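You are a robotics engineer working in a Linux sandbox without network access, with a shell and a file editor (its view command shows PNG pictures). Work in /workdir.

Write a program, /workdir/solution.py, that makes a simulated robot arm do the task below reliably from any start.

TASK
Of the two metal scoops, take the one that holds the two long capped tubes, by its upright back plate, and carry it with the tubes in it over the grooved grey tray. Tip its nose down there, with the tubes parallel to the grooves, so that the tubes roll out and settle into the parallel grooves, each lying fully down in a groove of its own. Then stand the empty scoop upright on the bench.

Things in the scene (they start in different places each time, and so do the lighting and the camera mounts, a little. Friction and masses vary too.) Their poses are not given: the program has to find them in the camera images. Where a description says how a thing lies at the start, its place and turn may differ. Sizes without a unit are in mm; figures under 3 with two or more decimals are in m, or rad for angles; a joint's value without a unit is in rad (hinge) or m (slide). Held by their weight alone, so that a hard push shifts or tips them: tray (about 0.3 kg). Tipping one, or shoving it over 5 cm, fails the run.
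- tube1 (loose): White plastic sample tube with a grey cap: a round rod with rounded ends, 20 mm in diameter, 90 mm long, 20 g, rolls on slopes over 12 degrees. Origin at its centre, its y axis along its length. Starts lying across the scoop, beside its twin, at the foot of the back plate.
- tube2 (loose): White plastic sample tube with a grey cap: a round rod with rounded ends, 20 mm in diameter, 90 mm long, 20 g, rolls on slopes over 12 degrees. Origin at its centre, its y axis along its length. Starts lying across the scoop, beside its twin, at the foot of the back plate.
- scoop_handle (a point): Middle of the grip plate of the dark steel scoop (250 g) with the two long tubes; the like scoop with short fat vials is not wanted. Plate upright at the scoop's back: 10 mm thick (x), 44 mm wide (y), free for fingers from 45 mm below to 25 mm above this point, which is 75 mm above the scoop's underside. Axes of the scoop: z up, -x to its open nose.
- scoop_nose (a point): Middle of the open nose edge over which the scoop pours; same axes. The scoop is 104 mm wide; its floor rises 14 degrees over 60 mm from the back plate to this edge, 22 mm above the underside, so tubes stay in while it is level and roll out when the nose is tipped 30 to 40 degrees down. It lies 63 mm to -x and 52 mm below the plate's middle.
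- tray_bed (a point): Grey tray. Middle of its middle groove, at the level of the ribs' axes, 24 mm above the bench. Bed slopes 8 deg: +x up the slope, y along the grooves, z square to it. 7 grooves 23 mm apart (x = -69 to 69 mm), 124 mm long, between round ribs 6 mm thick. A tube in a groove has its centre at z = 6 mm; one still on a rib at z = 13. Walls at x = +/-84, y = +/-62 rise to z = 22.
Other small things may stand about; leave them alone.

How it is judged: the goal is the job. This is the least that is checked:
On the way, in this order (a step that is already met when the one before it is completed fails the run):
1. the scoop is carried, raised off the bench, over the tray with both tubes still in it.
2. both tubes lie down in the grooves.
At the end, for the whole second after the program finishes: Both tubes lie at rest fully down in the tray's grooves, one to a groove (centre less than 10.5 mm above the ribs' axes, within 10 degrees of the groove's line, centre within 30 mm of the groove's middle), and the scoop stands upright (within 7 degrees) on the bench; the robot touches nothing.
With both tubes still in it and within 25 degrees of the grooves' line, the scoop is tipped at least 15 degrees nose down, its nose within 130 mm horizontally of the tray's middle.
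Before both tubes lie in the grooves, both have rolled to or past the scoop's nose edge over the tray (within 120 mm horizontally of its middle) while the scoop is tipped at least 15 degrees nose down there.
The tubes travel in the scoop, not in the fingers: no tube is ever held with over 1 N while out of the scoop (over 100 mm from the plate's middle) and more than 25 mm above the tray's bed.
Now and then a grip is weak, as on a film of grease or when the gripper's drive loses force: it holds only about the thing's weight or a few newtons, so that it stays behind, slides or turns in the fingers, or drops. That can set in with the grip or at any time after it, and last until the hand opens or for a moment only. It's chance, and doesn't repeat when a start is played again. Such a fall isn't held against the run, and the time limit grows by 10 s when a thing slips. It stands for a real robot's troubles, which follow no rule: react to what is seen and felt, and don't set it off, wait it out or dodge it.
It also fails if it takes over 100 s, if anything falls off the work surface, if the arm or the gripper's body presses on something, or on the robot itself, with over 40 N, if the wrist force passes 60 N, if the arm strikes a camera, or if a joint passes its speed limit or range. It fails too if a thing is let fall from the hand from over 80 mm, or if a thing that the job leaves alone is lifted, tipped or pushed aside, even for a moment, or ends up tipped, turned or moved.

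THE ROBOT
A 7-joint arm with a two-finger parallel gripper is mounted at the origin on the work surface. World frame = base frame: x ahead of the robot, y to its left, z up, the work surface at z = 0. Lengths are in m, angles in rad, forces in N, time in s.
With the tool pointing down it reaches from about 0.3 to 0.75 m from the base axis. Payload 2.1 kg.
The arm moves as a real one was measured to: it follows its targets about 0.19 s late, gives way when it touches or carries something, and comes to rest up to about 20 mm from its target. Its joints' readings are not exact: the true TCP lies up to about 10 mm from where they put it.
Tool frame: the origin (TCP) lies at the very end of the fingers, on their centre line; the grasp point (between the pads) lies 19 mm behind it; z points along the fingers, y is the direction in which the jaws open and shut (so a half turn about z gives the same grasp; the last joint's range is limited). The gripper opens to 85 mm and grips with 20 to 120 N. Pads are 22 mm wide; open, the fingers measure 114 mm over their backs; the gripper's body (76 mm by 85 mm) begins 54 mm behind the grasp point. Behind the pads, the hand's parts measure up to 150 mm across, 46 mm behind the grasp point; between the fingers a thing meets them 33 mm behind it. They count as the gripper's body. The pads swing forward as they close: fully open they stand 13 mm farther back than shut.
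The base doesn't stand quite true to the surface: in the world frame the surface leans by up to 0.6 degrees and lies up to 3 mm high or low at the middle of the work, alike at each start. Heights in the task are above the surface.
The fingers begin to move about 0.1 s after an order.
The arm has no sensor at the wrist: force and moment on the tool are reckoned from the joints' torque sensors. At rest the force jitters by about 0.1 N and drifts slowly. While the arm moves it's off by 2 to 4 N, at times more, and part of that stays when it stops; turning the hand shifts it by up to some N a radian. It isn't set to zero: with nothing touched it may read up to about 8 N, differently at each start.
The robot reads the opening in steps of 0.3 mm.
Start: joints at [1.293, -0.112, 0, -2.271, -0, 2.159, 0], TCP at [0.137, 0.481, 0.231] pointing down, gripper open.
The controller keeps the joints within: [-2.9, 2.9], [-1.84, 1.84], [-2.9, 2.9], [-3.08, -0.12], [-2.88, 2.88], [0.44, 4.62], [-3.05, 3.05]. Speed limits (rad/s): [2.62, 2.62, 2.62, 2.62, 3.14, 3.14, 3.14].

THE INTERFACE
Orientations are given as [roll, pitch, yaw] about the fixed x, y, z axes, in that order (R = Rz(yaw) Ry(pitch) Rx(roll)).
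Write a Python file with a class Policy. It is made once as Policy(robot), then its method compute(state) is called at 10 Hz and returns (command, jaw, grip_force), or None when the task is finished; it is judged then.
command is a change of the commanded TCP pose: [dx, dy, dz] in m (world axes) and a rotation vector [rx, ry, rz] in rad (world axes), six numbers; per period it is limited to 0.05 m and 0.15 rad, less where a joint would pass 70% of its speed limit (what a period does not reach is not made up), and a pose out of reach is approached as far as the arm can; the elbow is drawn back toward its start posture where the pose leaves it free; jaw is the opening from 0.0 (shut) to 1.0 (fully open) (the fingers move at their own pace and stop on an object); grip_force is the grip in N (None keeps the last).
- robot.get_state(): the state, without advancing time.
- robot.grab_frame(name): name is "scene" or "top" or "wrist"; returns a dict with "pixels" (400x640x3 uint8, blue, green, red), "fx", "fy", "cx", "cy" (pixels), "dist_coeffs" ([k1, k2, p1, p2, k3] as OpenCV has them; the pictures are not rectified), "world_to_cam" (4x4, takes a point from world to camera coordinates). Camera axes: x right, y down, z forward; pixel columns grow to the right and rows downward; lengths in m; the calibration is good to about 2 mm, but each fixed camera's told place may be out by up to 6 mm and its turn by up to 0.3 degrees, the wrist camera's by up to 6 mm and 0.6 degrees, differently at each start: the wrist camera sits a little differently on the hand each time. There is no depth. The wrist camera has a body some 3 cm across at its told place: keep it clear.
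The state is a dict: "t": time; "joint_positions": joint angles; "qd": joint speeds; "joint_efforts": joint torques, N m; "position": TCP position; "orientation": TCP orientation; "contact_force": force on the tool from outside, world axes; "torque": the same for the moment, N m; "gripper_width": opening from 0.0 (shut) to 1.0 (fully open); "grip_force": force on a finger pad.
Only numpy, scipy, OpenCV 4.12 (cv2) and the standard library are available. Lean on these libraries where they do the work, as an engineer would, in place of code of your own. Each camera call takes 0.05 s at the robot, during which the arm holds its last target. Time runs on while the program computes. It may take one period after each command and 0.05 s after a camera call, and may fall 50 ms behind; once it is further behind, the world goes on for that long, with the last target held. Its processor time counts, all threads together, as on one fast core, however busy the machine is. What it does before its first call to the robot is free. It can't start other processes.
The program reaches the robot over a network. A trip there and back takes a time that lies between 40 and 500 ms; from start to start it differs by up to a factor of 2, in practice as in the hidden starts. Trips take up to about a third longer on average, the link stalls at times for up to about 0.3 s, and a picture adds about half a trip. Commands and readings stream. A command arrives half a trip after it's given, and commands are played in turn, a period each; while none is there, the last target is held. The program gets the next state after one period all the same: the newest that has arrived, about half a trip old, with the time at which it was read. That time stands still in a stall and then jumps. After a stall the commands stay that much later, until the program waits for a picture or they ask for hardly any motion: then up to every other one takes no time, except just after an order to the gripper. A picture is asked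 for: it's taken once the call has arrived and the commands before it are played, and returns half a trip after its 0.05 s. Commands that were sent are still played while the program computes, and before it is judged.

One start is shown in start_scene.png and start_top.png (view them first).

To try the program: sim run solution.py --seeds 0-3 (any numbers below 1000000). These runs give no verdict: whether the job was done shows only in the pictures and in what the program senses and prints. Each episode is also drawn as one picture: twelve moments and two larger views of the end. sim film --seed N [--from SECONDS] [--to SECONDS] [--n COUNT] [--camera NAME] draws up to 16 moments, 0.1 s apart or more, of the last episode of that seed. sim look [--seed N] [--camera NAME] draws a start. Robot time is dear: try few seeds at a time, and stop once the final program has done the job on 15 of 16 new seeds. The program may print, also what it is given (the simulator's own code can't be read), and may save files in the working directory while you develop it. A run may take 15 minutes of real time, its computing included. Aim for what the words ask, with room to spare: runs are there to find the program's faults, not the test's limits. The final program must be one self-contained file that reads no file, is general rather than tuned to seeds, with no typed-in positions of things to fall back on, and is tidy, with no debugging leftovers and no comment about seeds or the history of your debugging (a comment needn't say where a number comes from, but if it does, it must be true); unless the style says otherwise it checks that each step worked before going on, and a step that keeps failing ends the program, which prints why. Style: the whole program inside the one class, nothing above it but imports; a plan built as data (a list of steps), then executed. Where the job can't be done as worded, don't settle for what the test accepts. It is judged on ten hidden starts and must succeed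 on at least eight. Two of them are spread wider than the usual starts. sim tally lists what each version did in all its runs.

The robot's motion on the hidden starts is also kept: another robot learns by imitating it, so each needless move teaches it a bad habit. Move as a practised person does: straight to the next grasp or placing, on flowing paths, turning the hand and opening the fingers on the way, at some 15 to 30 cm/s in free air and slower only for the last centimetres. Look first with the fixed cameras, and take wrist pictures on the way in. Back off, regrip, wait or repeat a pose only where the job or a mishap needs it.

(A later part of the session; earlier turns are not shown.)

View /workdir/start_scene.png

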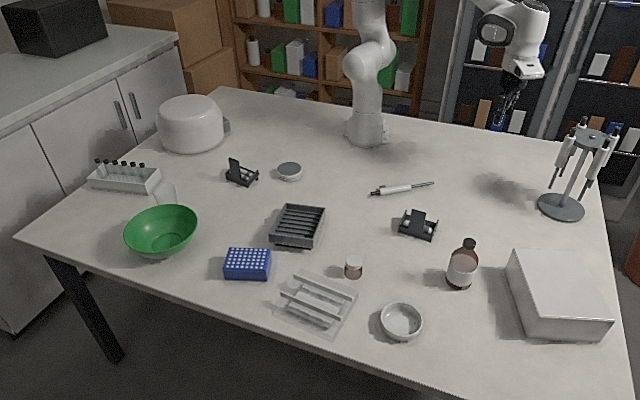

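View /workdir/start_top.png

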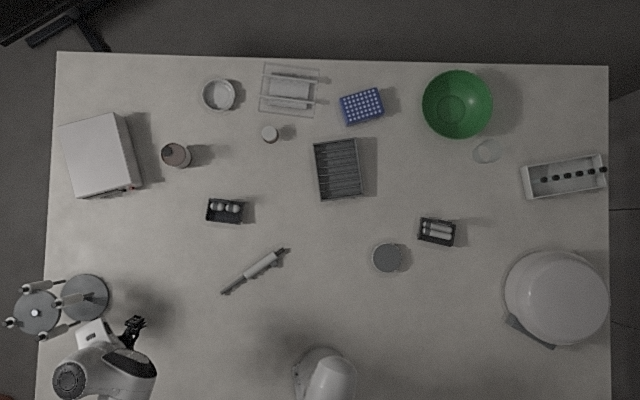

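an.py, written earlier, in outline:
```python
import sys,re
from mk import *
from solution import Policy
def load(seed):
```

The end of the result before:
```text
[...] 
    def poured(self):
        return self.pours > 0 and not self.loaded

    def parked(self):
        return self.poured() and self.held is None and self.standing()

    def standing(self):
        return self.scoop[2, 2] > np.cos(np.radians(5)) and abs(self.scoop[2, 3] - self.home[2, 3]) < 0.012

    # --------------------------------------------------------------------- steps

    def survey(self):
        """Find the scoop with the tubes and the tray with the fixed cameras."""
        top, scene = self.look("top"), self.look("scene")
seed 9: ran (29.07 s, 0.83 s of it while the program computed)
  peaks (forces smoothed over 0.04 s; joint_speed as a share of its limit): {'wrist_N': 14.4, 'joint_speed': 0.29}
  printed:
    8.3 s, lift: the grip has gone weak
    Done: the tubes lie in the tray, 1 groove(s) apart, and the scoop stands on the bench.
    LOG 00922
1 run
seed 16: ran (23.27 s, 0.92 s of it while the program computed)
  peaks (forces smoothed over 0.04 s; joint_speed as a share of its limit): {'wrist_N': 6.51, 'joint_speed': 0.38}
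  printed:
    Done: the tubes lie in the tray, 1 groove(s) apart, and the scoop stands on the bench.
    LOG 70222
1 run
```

```bash
cd /workdir && python3 an.py t 9 | sed -n 15,130p | cut -c1-150; python3 an.py n 9; ls -t pics | head -3
```

```bash
cd /workdir && cp $(ls -t pics/film_*_9.png | head -1) b.png; sim tally | tail -3
```

View /workdir/b.png

```text
13 3.79 approach/glide [-212.8   27.1   21.2    9.7    0.9  -19.4] [-1.1 -0.7 -0.6] [-0.7 -1.6 -2.3] w46.9 g0 
14 3.87 approach/glide [-218.7   27.8   27.    10.     0.9  -20. ] [-1.  -0.9 -0.6] [-0.6 -1.2 -1.6] w46.9 g0 
15 3.99 approach/glide [-210.7   26.6   33.7    9.8    0.8  -19.3] [-0.9 -1.1 -0.7] [-0.9  1.7 -1.2] w46.9 g0 
16 4.08 approach/glide [-210.8   26.8   43.7    9.9    0.8  -19.5] [-0.9 -1.2 -0.7] [-0.3  2.7 -1.8] w46.9 g0 
17 4.21 approach/glide [-197.6   25.2   56.3    9.5    0.7  -18.7] [-0.8 -1.4 -0.8] [-2.4  1.  -0.9] w46.9 g0 
18 4.30 approach/glide [-184.2   23.3   70.3    9.2    0.6  -18.2] [-0.8 -1.5 -0.9] [-2.2  1.2 -0. ] w46.9 g0 
19 4.40 approach/glide [-160.9   20.1   77.8    8.6    0.6  -16.9] [-0.8 -1.6 -1. ] [-2.8  1.6 -0.3] w46.9 g0 
20 4.47 approach/glide [-142.5   17.4   78.6    8.     0.5  -15.6] [-0.9 -1.7 -1.1] [-2.3  1.4 -1.5] w46.9 g0 
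21 4.60 approach/glide [-111.2   13.2   72.6    6.6    0.3  -12.6] [-0.9 -1.8 -1.2] [-1.5  0.9  0.7] w46.9 g0 
22 5.44 grasp/glide [-6.2  0.5 -5.6 -0.3  0.7 -1.1] [-0.9 -1.9 -1.3] [-1.2  1.  -1.2] w46.9 g0 
23 5.52 grasp/glide [-7.   5.5 -1.6 -0.2  0.6 -0.9] [-1.3 -1.9 -1.7] [-1.5  0.5 -1.5] w46.9 g0 
24 5.64 grasp/glide [-9.7 14.2  4.9 -0.2  0.6 -0.7] [-1.6 -1.7 -1.9] [-1.7  0.8 -1.4] w46.9 g0 
25 5.72 grasp/glide [-13.9  24.   13.3  -0.2   0.7  -0.5] [-1.9 -1.6 -2.1] [-1.5  0.7 -1.6] w46.9 g0 
26 5.84 grasp/glide [-17.9  32.8  23.2  -0.3   0.8  -0.3] [-2.1 -1.5 -2.3] [-1.6  0.7 -1.6] w46.9 g0 
27 5.95 grasp/glide [-20.8  39.2  32.9  -0.3   0.9  -0.2] [-2.4 -1.4 -2.4] [-1.7  0.8 -1.6] w46.9 g0 
28 6.03 grasp/glide [-22.7  43.2  41.1  -0.4   1.   -0. ] [-2.6 -1.2 -2.6] [-1.6  0.9 -1.7] w46.9 g0 
29 6.10 grasp/glide [-23.5  45.   46.6  -0.4   1.    0. ] [-2.8 -1.1 -2.7] [-1.8  1.1 -1.5] w46.9 g0 
30 6.23 grasp/glide [-22.1  43.3  49.   -0.6   1.   -0. ] [-3.1 -1.1 -2.9] [-1.4  1.6 -1.3] w46.9 g0 
31 6.34 grasp/glide [-18.1  37.2  46.4  -0.7   0.9  -0.2] [-3.1 -1.  -2.9] [-2.1  1.2 -1.2] w46.9 g0 
32 6.43 grasp/glide [-13.2  29.3  40.   -0.6   0.8  -0.3] [-2.9 -1.  -3.1] [-1.1  1.3 -0.9] w46.9 g0 
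33 6.54 grasp/wait [-7.6 18.8 29.3 -0.5  0.7 -0.5] [-2.7 -0.8 -3.1] [-0.4  1.4 -0.5] w46.9 g0 
34 6.64 grasp/wait [-3.9 10.7 18.9 -0.5  0.7 -0.7] [-2.6 -0.6 -3.1] [-0.2  1.5 -0.7] w46.9 g0 
35 6.73 grasp/wait [-2.2  6.1 11.  -0.5  0.7 -0.8] [-2.6 -0.5 -3.3] [-0.9  1.1 -1.7] w46.9 g0 
36 6.83 grasp/wait [-1.6  3.9  4.9 -0.5  0.7 -0.7] [-2.7 -0.3 -3.3] [-1.1  1.2 -1.6] w46.9 g0 
37 6.92 grasp/wait [-1.5  3.4  1.8 -0.5  0.7 -0.6] [-2.7 -0.3 -3.3] [-1.1  0.8 -1.3] w46.9 g0 
38 7.04 grasp/wait [-1.3  3.4  0.7 -0.5  0.6 -0.5] [-2.7 -0.3 -3.3] [-1.7  0.8 -1.1] w46.9 g0 
39 7.13 grasp/wait [-0.9  3.6  0.7 -0.5  0.5 -0.5] [-2.7 -0.3 -3.3] [-1.5  0.8 -1.2] w46.9 g0 
40 7.23 grasp/wait [-0.5  3.8  0.7 -0.4  0.4 -0.4] [-2.7 -0.3 -3.3] [-1.4  0.7 -1.3] w46.9 g0 
41 7.30 grasp/wait [-0.2  3.9  0.6 -0.4  0.3 -0.3] [-2.7 -0.3 -3.3] [-1.4  0.8 -1.3] w46.9 g0 
42 7.39 grasp/wait [ 0.   3.9  0.3 -0.4  0.3 -0.3] [-2.7 -0.3 -3.3] [-1.4  0.6 -1.3] w46.9 g0 
43 7.53 grasp/wait [ 0.3  3.9 -0.1 -0.4  0.2 -0.2] [-2.7 -0.3 -3.3] [-1.5  0.8 -1.3] w31.1 g0 
44 7.60 grasp/wait [ 0.3  3.8 -0.3 -0.4  0.2 -0.2] [-2.7 -0.3 -3.3] [-1.4  0.7 -1.3] w21.0 g0 
45 7.70 grasp [ 0.6  3.8 -0.3 -0.4  0.1 -0.1] [-2.7 -0.3 -3.3] [-1.1  1.2 -3.1] w8.9 g79 
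46 7.85 lift/guarded [ 0.8  3.9 -2.5 -0.4  0.  -0.1] [-2.7 -0.3 -3.3] [-1.6  1.2 -0.6] w8.9 g80 
47 7.91 lift/guarded [  0.7   3.9 -10.5  -0.3  -0.   -0.1] [-2.7 -0.3 -3.3] [-1.8  1.1  0. ] w8.9 g80 
48 8.01 lift/guarded [  0.6   3.8 -24.4  -0.3  -0.1  -0.1] [-2.7 -0.3 -3.3] [-1.4  1.2 -1. ] w9.8 g12 
49 8.11 lift/guarded [  0.5   3.7 -40.4  -0.2  -0.3  -0.1] [-2.7 -0.3 -3.3] [-1.5  1.2 -1.3] w9.8 g11 
50 8.17 lift/guarded [  0.3   3.7 -56.4  -0.2  -0.4  -0.1] [-2.7 -0.3 -3.3] [-1.5  1.2 -1.4] w9.8 g11 
51 8.32 stand/guarded [  0.9   2.2 -56.3  -0.2  -0.4  -0.1] [-2.7 -0.3 -3.3] [-1.6  1.2 -1.4] w9.8 g11 
52 8.43 stand/guarded [  1.3   1.  -50.7  -0.2  -0.4  -0.1] [-2.6  0.  -3.3] [-1.6  1.3 -1.4] w9.8 g11 
53 8.53 stand/guarded [  1.3   0.9 -39.7  -0.2  -0.5  -0.1] [-2.5  0.6 -3.4] [-1.7  1.3 -1.5] w9.8 g11 
54 8.63 stand/guarded [  1.6   1.1 -26.   -0.1  -0.6  -0.1] [-2.4  1.1 -3.4] [-1.9  1.  -2.9] w9.8 g11 
55 8.72 stand/guarded [  2.5   1.8 -11.4   0.1  -0.8   0.1] [-2.1  1.6 -3.3] [-0.7  1.6 -5.2] w8.9 g83 
56 8.82 stand/guarded [ 3.5  2.6  4.7  0.3 -1.   0.2] [-1.9  2.  -3.3] [-1.1  1.4 -6.1] w8.9 g82 
57 8.92 stand/guarded [ 3.9  2.5 23.3  0.3 -0.9  0.3] [-1.6  2.4 -3.4] [-0.2  1.3 -5.7] w8.9 g82 
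58 8.98 stand/guarded [ 4.3  2.6 36.1  0.3 -1.   0.3] [-1.2  2.8 -3.6] [-0.1  1.1 -5.1] w8.9 g82 
59 9.13 stand/guarded [ 4.6  3.2 49.   0.6 -1.2  0.3] [-0.6  2.9 -3.5] [-1.2  0.7 -2.9] w8.9 g82 
60 9.22 stand/guarded [ 3.6  3.1 47.4  0.5 -1.   0.3] [-0.3  3.  -3.7] [-0.7  0.9 -2.4] w8.9 g82 
61 9.34 stand/wait [-0.1  0.8 37.5 -0.1 -0.3  0.4] [-0.6  2.8 -3.8] [-1.5  2.  -3.4] w8.9 g83 
62 9.39 stand/wait [-1.4 -0.2 31.8 -0.3 -0.1  0.4] [-0.6  2.8 -3.8] [-1.2  1.6 -3.5] w8.9 g82 
63 9.49 stand/wait [-2.7 -1.6 19.1 -0.6  0.3  0.6] [-0.6  2.8 -3.8] [-0.5  1.1 -4. ] w8.9 g82 
64 9.61 stand/wait [-3.2 -2.9  6.1 -0.8  0.5  0.8] [-0.6  2.8 -3.8] [-1.4  0.7 -4.1] w8.9 g82 
65 9.72 stand/wait [-2.  -2.4  5.4 -0.7  0.3  0.9] [-0.6  2.8 -3.8] [-2.   0.8 -0.2] w8.9 g83 
66 9.79 stand/wait [-1.9 -2.4  5.4 -0.7  0.3  0.9] [-0.6  2.8 -3.8] [-1.9  0.6  2.5] w8.9 g83 
67 9.94 approach/glide [ 1.  -8.8 -6.7 -0.7  0.3  0.9] [-0.6  2.8 -3.8] [-1.9  0.7  1.6] w8.9 g83 
68 10.04 approach/glide [  6.9 -21.4 -31.   -0.7   0.3   0.9] [-0.8  2.6 -3.4] [-1.9  0.6  1.6] w8.9 g83 
69 10.14 approach/glide [ 12.2 -32.9 -53.1  -0.7   0.3   0.9] [-0.9  2.5 -3. ] [-1.8  0.6  1.7] w8.9 g83 
70 10.24 approach/glide [ 14.6 -38.1 -63.1  -0.7   0.4   0.9] [-1.   2.3 -2.6] [-1.5  0.3 -0.3] w11.5 g0 
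71 11.07 grasp/glide [ 3.3  2.5 -0.1  0.4 -0.3  2.2] [-1.2  2.1 -2.3] [-1.6  1.4 -0.8] w46.9 g0 
72 11.15 grasp/glide [ 1.8  6.   5.   0.4 -0.3  2.2] [-0.7  2.4 -2.3] [-1.2  0.7 -1.1] w46.9 g0 
73 11.29 grasp/glide [-1.  11.8 11.8  0.3 -0.1  2. ] [-0.5  2.5 -2.3] [-1.3  0.7 -1.2] w46.9 g0 
74 11.36 grasp/glide [-4.  19.9 22.3  0.3 -0.1  1.9] [-0.3  2.6 -2.3] [-1.3  0.9 -1.4] w46.9 g0 
75 11.44 grasp/glide [-6.9 27.6 33.9  0.3 -0.   1.7] [-0.2  2.7 -2.3] [-1.3  1.  -1.2] w46.9 g0 
76 11.57 grasp/glide [-9.3 33.6 44.8  0.2 -0.   1.6] [-0.1  2.7 -2.3] [-1.2  0.8 -1.2] w46.9 g0 
77 11.67 grasp/glide [-11.   37.7  53.9   0.2   0.    1.5] [ 0.   2.8 -2.2] [-1.3  0.8 -1.2] w46.9 g0 
78 11.74 grasp/glide [-12.1  39.9  60.1   0.2   0.    1.4] [ 0.2  2.9 -2.2] [-1.6  0.9 -1.2] w46.9 g0 
79 11.89 grasp/glide [-12.9  36.6  59.9  -0.1   0.4   1.1] [ 0.2  2.7 -2.3] [-1.7  1.  -0.2] w46.9 g0 
80 11.98 grasp/glide [-13.   30.6  55.5  -0.4   0.8   0.8] [-0.1  2.5 -2.2] [-1.2  0.9 -1. ] w46.9 g0 
81 12.07 grasp/glide [-11.5  23.9  48.1  -0.5   1.    0.4] [-0.3  2.4 -2.1] [-1.4  0.5 -1.1] w46.9 g0 
82 12.12 grasp/wait [-10.5  20.9  44.2  -0.5   1.    0.3] [-0.5  2.2 -2. ] [-1.7  1.2 -0.4] w46.9 g0 
83 12.27 grasp/wait [-7.1 10.5 28.2 -0.5  1.1 -0.1] [-0.8  2.  -2. ] [-0.2  1.2 -1.2] w46.9 g0 
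84 12.38 grasp/wait [-5.7  5.3 18.2 -0.4  1.1 -0.2] [-1.   1.8 -2.2] [-0.5  1.8 -0.4] w46.9 g0 
85 12.46 grasp/wait [-5.1  2.6 11.7 -0.4  1.2 -0.2] [-1.4  1.7 -2.3] [-1.1  1.   0.1] w46.9 g0 
86 12.57 grasp/wait [-4.8  0.4  5.2 -0.4  1.2 -0.2] [-1.8  1.7 -2.2] [-0.6  0.7 -0.2] w46.9 g0 
87 12.69 grasp/wait [-4.4 -0.5  1.3 -0.4  1.2 -0.2] [-2.2  1.7 -2.3] [-0.7  0.7 -0.2] w46.9 g0 
88 12.78 grasp/wait [-4.2 -0.3  0.5 -0.3  1.1 -0.1] [-2.2  1.7 -2.3] [-1.1  0.6 -0.1] w46.9 g0 
89 12.87 grasp/wait [-3.9  0.1  0.6 -0.3  1.1 -0.1] [-2.2  1.7 -2.3] [-1.1  0.4  0.1] w46.9 g0 
90 12.97 grasp/wait [-3.5  0.6  0.7 -0.2  1.  -0.1] [-2.2  1.7 -2.3] [-1.1  0.2  0.2] w46.9 g0 
91 13.08 grasp/wait [-3.   1.1  0.8 -0.1  0.9 -0. ] [-2.2  1.7 -2.3] [-1.1  0.1 -0. ] w46.9 g0 
92 13.18 grasp/wait [-2.7  1.4  0.7 -0.   0.8  0. ] [-2.2  1.7 -2.3] [-1.2 -0.2 -0.2] w46.9 g0 
93 13.27 grasp/wait [-2.4  1.6  0.7  0.   0.7  0. ] [-2.2  1.7 -2.3] [-1.3 -0.3 -0.4] w46.9 g0 
94 13.38 grasp/wait [-1.9  1.7  0.6  0.1  0.7  0.1] [-2.2  1.7 -2.3] [-1.6 -0.4 -0.5] w31.1 g0 
95 13.44 grasp/wait [-1.8  1.7  0.6  0.1  0.6  0.1] [-2.2  1.7 -2.3] [-1.6 -0.3 -0.5] w22.4 g0 
96 13.53 grasp [-1.5  1.7  0.6  0.1  0.6  0.1] [-2.2  1.7 -2.3] [0.5 2.1 3.4] w9.2 g63 
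97 13.68 lift/guarded [-1.1  1.9 -0.6  0.1  0.5  0.2] [-2.2  1.7 -2.3] [-2.3  0.1  0.1] w8.9 g80 
98 13.75 lift/guarded [-1.1  1.9 -6.   0.1  0.5  0.2] [-2.2  1.7 -2.3] [-2.3  0.  -0.2] w8.9 g80 
99 13.88 lift/guarded [ -1.1   1.9 -16.6   0.2   0.5   0.2] [-2.2  1.7 -2.3] [-2.3  0.1 -0.4] w8.9 g80 
100 13.96 lift/guarded [ -1.1   1.9 -31.3   0.2   0.4   0.2] [-2.2  1.7 -2.3] [-2.2  0.  -0.5] w8.9 g80 
101 14.07 lift/guarded [ -1.2   1.9 -47.3   0.2   0.4   0.2] [-2.2  1.7 -2.3] [-2.3  0.  -0.4] w8.9 g80 
102 14.18 lift/guarded [ -1.2   1.9 -62.    0.2   0.4   0.2] [-2.2  1.7 -2.3] [-2.2  0.  -0.5] w8.9 g80 
103 14.28 lift/guarded [ -1.2   1.9 -72.9   0.2   0.4   0.2] [-2.2  1.7 -2.3] [-2.3  0.1 -0.4] w8.9 g80 
104 14.37 lift/guarded [ -1.2   1.8 -78.5   0.2   0.3   0.2] [-2.2  1.7 -2.3] [-2.2  0.1 -0.5] w8.9 g80 
105 14.44 lift/guarded [ -1.2   1.8 -80.1   0.2   0.3   0.2] [-2.2  1.7 -2.3] [-2.2  0.  -0.6] w8.9 g80 
106 14.57 lift/guarded [ -1.1   2.  -79.6   0.3   0.3   0.2] [-2.2  1.7 -2.3] [-1.8 -0.2 -5. ] w8.9 g79 
107 15.45 carry/guarded [103.8 320.8  51.8   2.7   6.6  14.9] [-2.2  1.7 -2.3] [-0.6  1.8 -4. ] w8.9 g79 
108 15.57 carry/guarded [103.8 320.8  51.8   2.7   6.6  14.9] [-2.1  1.9 -3.1] [-0.5  1.5 -4.2] w8.9 g79 
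109 15.67 carry/guarded [103.8 320.7  51.8   2.7   6.6  14.9] [-1.9  2.1 -3.9] [-0.4  1.6 -4.1] w8.9 g79 
110 15.76 carry/guarded [103.8 320.7  51.8   2.7   6.6  14.9] [-1.8  2.3 -4.5] [-0.5  1.6 -4.1] w8.9 g79 
111 15.82 carry/guarded [103.8 320.7  51.8   2.7   6.6  14.9] [-1.6  2.5 -5.2] [-0.5  1.9 -4. ] w8.9 g79 
112 16.01 carry/guarded [103.8 320.7  51.8   2.7   6.6  14.9] [-1.5  2.7 -5.8] [-0.6  1.8 -4. ] w8.9 g79 
113 16.11 carry/guarded [103.8 320.7  51.8   2.7   6.6  14.9] [-1.4  2.9 -6.3] [-0.5  1.8 -4.1] w8.9 g79 
114 16.18 carry/guarded [103.8 320.6  51.8   2.6   6.6  14.9] [-1.1  3.4 -7.4] [-0.7  2.  -3.9] w8.9 g79 
115 16.27 carry/guarded [103.7 319.1  51.4   2.5   6.7  14.9] [-0.9  3.5 -8.4] [-0.7  3.1 -3.4] w8.9 g79 
116 16.41 carry/guarded [ 99.3 306.2  51.2   1.8   7.4  14.4] [-0.5  3.6 -9.3] [-1.4  3.  -3.7] w8.9 g79 
117 16.49 carry/guarded [ 95.5 292.4  52.1   1.4   7.7  13.8] [-0.2  3.6 -9.8] [-1.7  2.9 -4.5] w8.9 g79 
118 16.60 carry/guarded [ 90.4 272.1  54.3   1.    7.9  12.8] [  0.3   3.7 -10.3] [-0.9  0.4 -5.7] w8.9 g79 
119 16.70 carry/guarded [ 85.5 254.8  56.9   0.8   7.9  12. ] [  1.1   3.5 -10.6] [-0.9  1.8 -4.2] w8.9 g79 
120 16.80 carry/guarded [ 78.9 236.5  59.2   0.6   7.9  11.3] [  1.9   3.2 -10.9] [-1.2  1.2 -4.1] w8.9 g79 
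121 16.88 carry/guarded [ 73.1 221.7  60.8   0.4   7.9  10.7] [  2.4   2.9 -11. ] [-0.4  1.5 -4.8] w8.9 g79 
122 16.99 carry/guarded [ 63.2 197.5  63.3   0.2   7.9   9.7] [  2.8   2.7 -11. ] [-1.2  0.4 -4.5] w8.9 g79 
123 17.07 carry/guarded [ 56.7 181.9  64.9   0.    7.9   9. ] [  3.3   2.6 -11.1] [-1.3  1.7 -4.4] w8.9 g79 
124 17.19 carry/guarded [ 45.8 156.4  67.2  -0.1   7.8   7.9] [  3.8   2.5 -11.2] [-0.9  1.8 -5.2] w8.9 g79 
125 17.27 carry/guarded [ 38.2 139.6  68.5  -0.2   7.6   7.1] [  4.2   2.5 -11.3] [-1.   1.7 -4.7] w8.9 g79 
126 17.38 carry/guarded [ 29.1 119.7  69.7  -0.3   7.5   6.1] [  4.6   2.4 -11.3] [-0.2  1.1 -3.8] w8.9 g79 
127 17.50 carry/guarded [17.3 95.3 70.8 -0.4  7.2  4.9] [  4.8   2.3 -11.3] [-0.6  1.4 -2.6] w8.9 g79 
128 18.38 pour/guarded [-36.4   0.3  75.    0.    5.7  -1.5] [  4.9   2.2 -11.4] [-0.8  0.8 -3.6] w8.9 g79 
seed 9 lag 0.8022
  approach/glide loaded_shape 0.85 [600.06 376.44  11.8   -0.03  -0.7   24.78] inhand [  -5.62   12.75  123.32 -162.38    1.67   89.51]
  approach/glide loaded_shape 0.72 [597.93 374.14  11.68   0.02  -0.16  25.53] inhand [  12.55   -5.32   86.14 -162.04    0.08   90.87]
  lift/guarded loaded_shape 0.88 [602.68 376.58  78.91   0.65  -1.26  24.34] inhand [  23.19   -0.16   60.4  -162.09   -0.09   89.99]
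  carry/guarded loaded_shape 0.68 [524.65  21.48  80.45  -0.2   -2.2    8.63] inhand [  23.21   -0.34   60.5  -162.04   -0.13   90.13]
  carry/guarded rim_shape 0.61 [503.48  17.43  28.08  -0.1   -8.01  10.07] inhand [  38.53  -23.96  109.65 -161.79    5.83   90.58]
  pour/guarded loaded_shape 0.74 [590.27  34.94 110.05   0.04  -9.07   8.66] inhand [  23.14   -0.65   60.81 -162.48   -1.12   89.91]
  withdraw/glide empty_shape 0.76 [600.57 369.78  11.91  -0.01  -0.06  24.39] inhand [   0.45  -12.78  130.05 -162.11   -0.76   89.93]
film_57_16.png
film_56_9.png
part_4_11.png
```

```text
version 8, probe3.py: 28 runs, on seeds 100-127; peak wrist force 0 N, highest fall 0 mm, largest shift of a thing to be left alone 0 mm
version 9, dev.py: 2 runs, on seeds 9,16; peak wrist force 14 N, highest fall 26 mm, largest shift of a thing to be left alone 0 mm
The program as it stands hasn't run.
```

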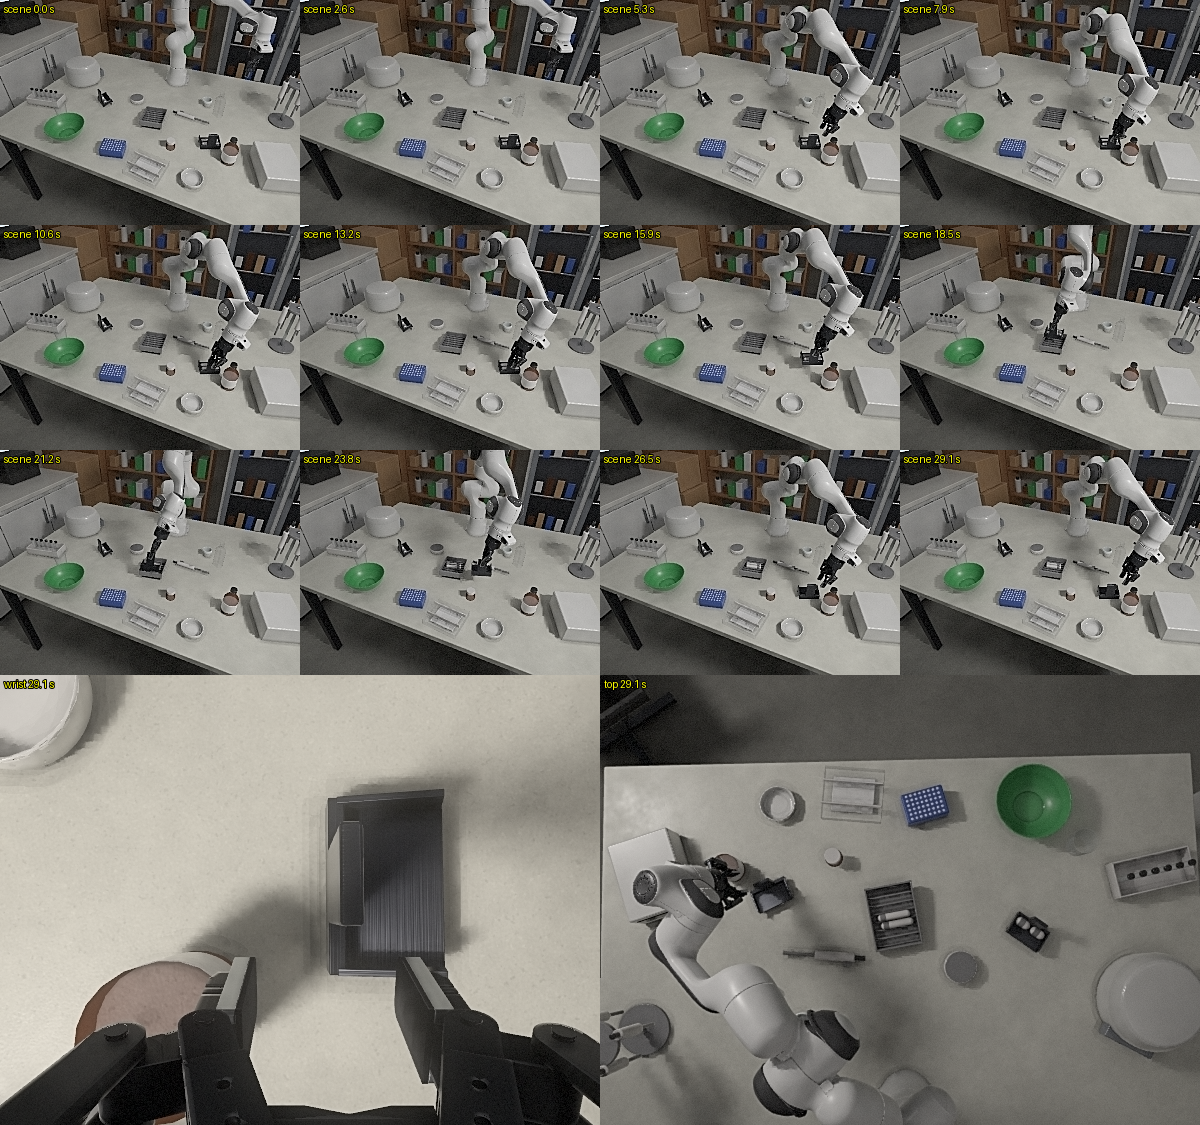

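```bash
cd /workdir && cat > t9.py <<'E'
from an import *
ims=[]
for seed in [5,6,7,8,9,10,11,12,13,14,15,16]:
    L,F,fits=load(seed)
    g=[l for l in L if l['step'].startswith('lift')][-1]; p=[l for l in L if l['step'].startswith('pour')]
    k=np.r_[[1e3]*3,[57.3]*3]
    print(seed,'%.2f'%L[-1]['lag'],g['off']*k,(p[0]['off']-g['off'])*k,((p[12]['off']-g['off'])*k)[:3])
    if seed in(5,9,12,16): ims.append(cv2.resize(np.vstack([F[0][2]['pixels'][100:260,60:260],F[1][2]['pixels'][180:340,380:580]]),None,fx=2,fy=2))
sheet(ims,4)
L,F,fits=load(9);print(np.linalg.inv(np.linalg.inv(np.eye(4))@F[2][2]['world_to_cam']@s.pose(L[0]['st']['position'],*L[0]['st']['orientation'])).round(3))
E
python3 t9.py
```

View /workdir/a.png

```text
5 0.66 [-2.18  0.01 -2.22  0.09  0.23 -1.28] [-1.27  1.05 -5.62  0.38 -0.12  0.18] [  0.66  -0.07 -10.2 ]
6 0.71 [-2.29 -0.95 -2.02  0.14  0.31 -1.39] [ 3.73  3.04 -8.57 -0.01  0.04 -0.01] [ 4.05  1.3  -9.01]
7 0.80 [-8.39  1.96 -3.45  0.04  0.78 -0.88] [ 4.02 -4.48 -8.02  1.19 -0.73  1.4 ] [ 7.43 -0.79 -9.62]
8 0.67 [-2.98  1.64 -0.64  0.27  0.15 -1.35] [ 5.56 -0.72 -8.97 -0.19  0.04  0.15] [  3.66  -0.51 -11.02]
9 0.80 [-2.23  1.7  -2.3   0.15  0.94  0.19] [ 7.16  0.45 -9.08 -0.18  0.01 -1.09] [ 4.49 -0.95 -9.23]
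10 0.66 [-8.84 -0.52 -3.   -0.12  0.82 -0.92] [ 5.3   3.17 -8.75  0.98 -0.35  0.73] [ 7.35  1.69 -8.5 ]
11 0.60 [ 3.2   2.14 -6.31 -0.32 -0.22 -0.98] [ 3.49  0.88 -3.79  0.2   0.61 -0.55] [ 0.25 -1.71 -5.01]
12 0.72 [-8.89  1.39 -2.88 -0.    0.65 -1.07] [ 14.94   2.9  -11.09   1.01  -0.43   1.21] [ 12.31   1.89 -11.45]
13 0.64 [-4.34 -0.2  -2.12  0.09  0.41 -1.27] [ 11.63   1.68 -10.03   1.02  -0.26   1.47] [  8.73   3.46 -10.37]
14 0.60 [-2.15 -0.26 -4.42  0.29  0.37 -1.3 ] [ 3.6   3.1  -5.11 -0.23  0.32 -0.27] [ 2.11  0.98 -5.54]
15 0.69 [-2.17 -0.62 -2.16  0.09  0.24 -1.34] [ 4.06  1.7  -6.88  0.06 -0.08 -0.05] [ 3.29  2.49 -8.62]
16 0.75 [-5.98  2.67 -4.6   0.44  0.88 -0.71] [ 3.92  1.59 -8.07  0.63  0.01  0.75] [ 2.   -0.83 -5.56]
[[ 0.    0.96  0.27 -0.07]
 [-1.    0.   -0.    0.01]
 [-0.   -0.27  0.96 -0.14]
 [ 0.    0.    0.    1.  ]]
```

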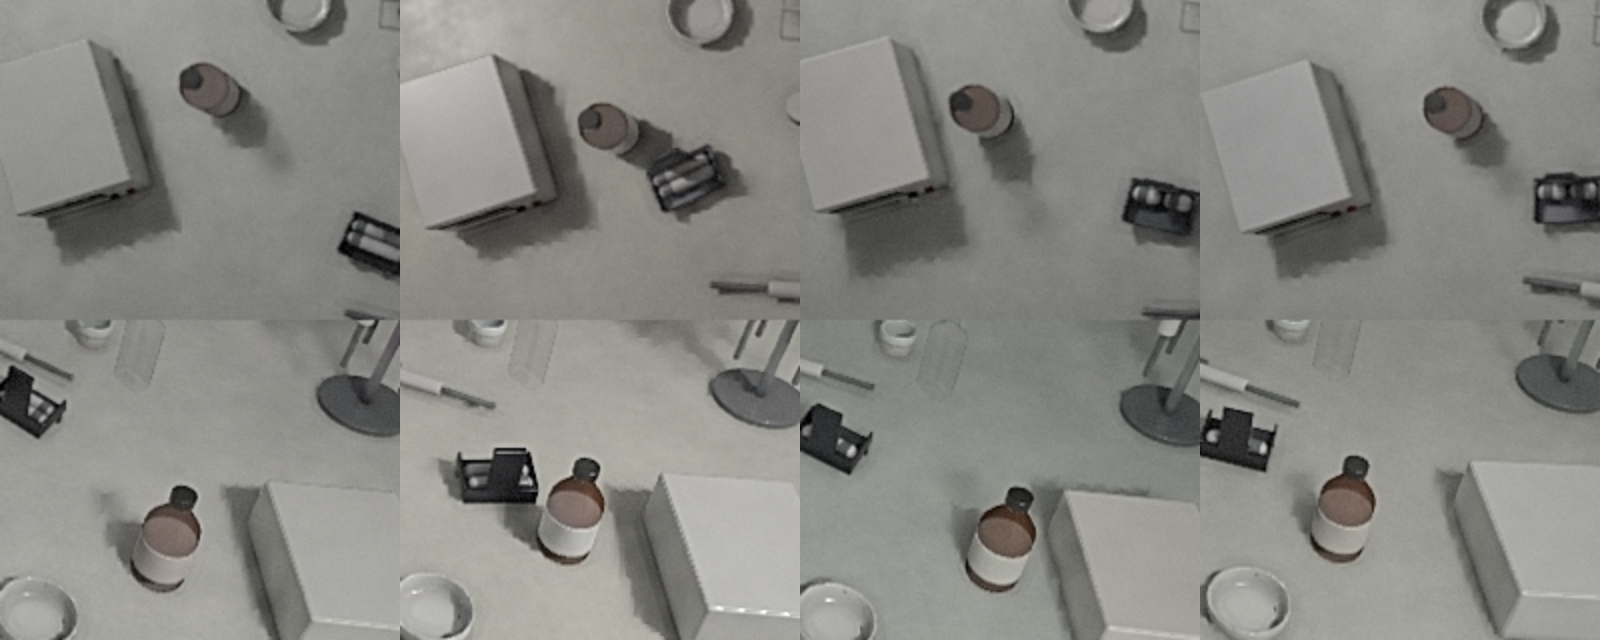

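```bash
cd /workdir && cat > t10.py <<'E'
from an import *
from scipy.optimize import least_squares
def tri(F,a,b):
    vs=[s.view(F[0][2]),s.view(F[1][2])]
    r=least_squares(lambda p:np.r_[s.project(vs[0],p[None])[0]-a,s.project(vs[1],p[None])[0]-b],[.6,.4,.1]);return r.x,r.fun
L,F,fits=load(9);cap,r=tri(F,(155,160),(473.5,253.5));print(cap*1e3,r)
for sd,a,b in((5,(155,138),(471.5,268)),(12,(140,151),(489.5,268.5)),(16,(178,151),(458,253))): print(tri(load(sd)[1],a,b)[0]*1e3)
def box(x,y,z): return np.array(list(product(*[np.linspace(*r,7) for r in(x,y,z)])))/1e3
parts={'fing':box((-12,12),(-42,42),(-50,0)),'knuck':box((-20,20),(-68,68),(-85,-55)),'body':box((-38,38),(-43,43),(-170,-73)),'cam':box((-85,-55),(-5,25),(-155,-125))}
for n,P in parts.items():
    d=[]
    for l in L:
        p=s.apply(s.pose(l['st']['position'],*l['st']['orientation']),P);rr=np.linalg.norm(p[:,:2]-cap[:2],axis=1)
        d.append(min(np.hypot(np.maximum(rr-.016,0),np.maximum(p[:,2]-cap[2]-.005,0)).min(),np.hypot(np.maximum(rr-.036,0),np.maximum(p[:,2]-cap[2]+.035,0)).min()))
    print(n,round(min(d)*1e3),L[int(np.argmin(d))]['step'])
l=[l for l in L if l['step'].startswith('grasp')][-1];print(s.apply(s.pose(l['st']['position'],*l['st']['orientation']),[(-.07,.01,-.14)]))
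E
python3 t10.py; sim look --seed 9 --camera scene | sed 's/picture: //' | xargs -I{} cp {} b.png
```

View /workdir/b.png

```text
[643.47 474.27 157.41] [-1.21  0.24 -1.06  0.1 ]
[681.15 463.93 154.11]
[648.23 509.78 146.  ]
[668.31 429.49 138.32]
fing 8 grasp/glide
knuck 0 grasp/glide
body 10 lift/guarded
cam 99 lift/guarded
[[0.62 0.35 0.23]]
```

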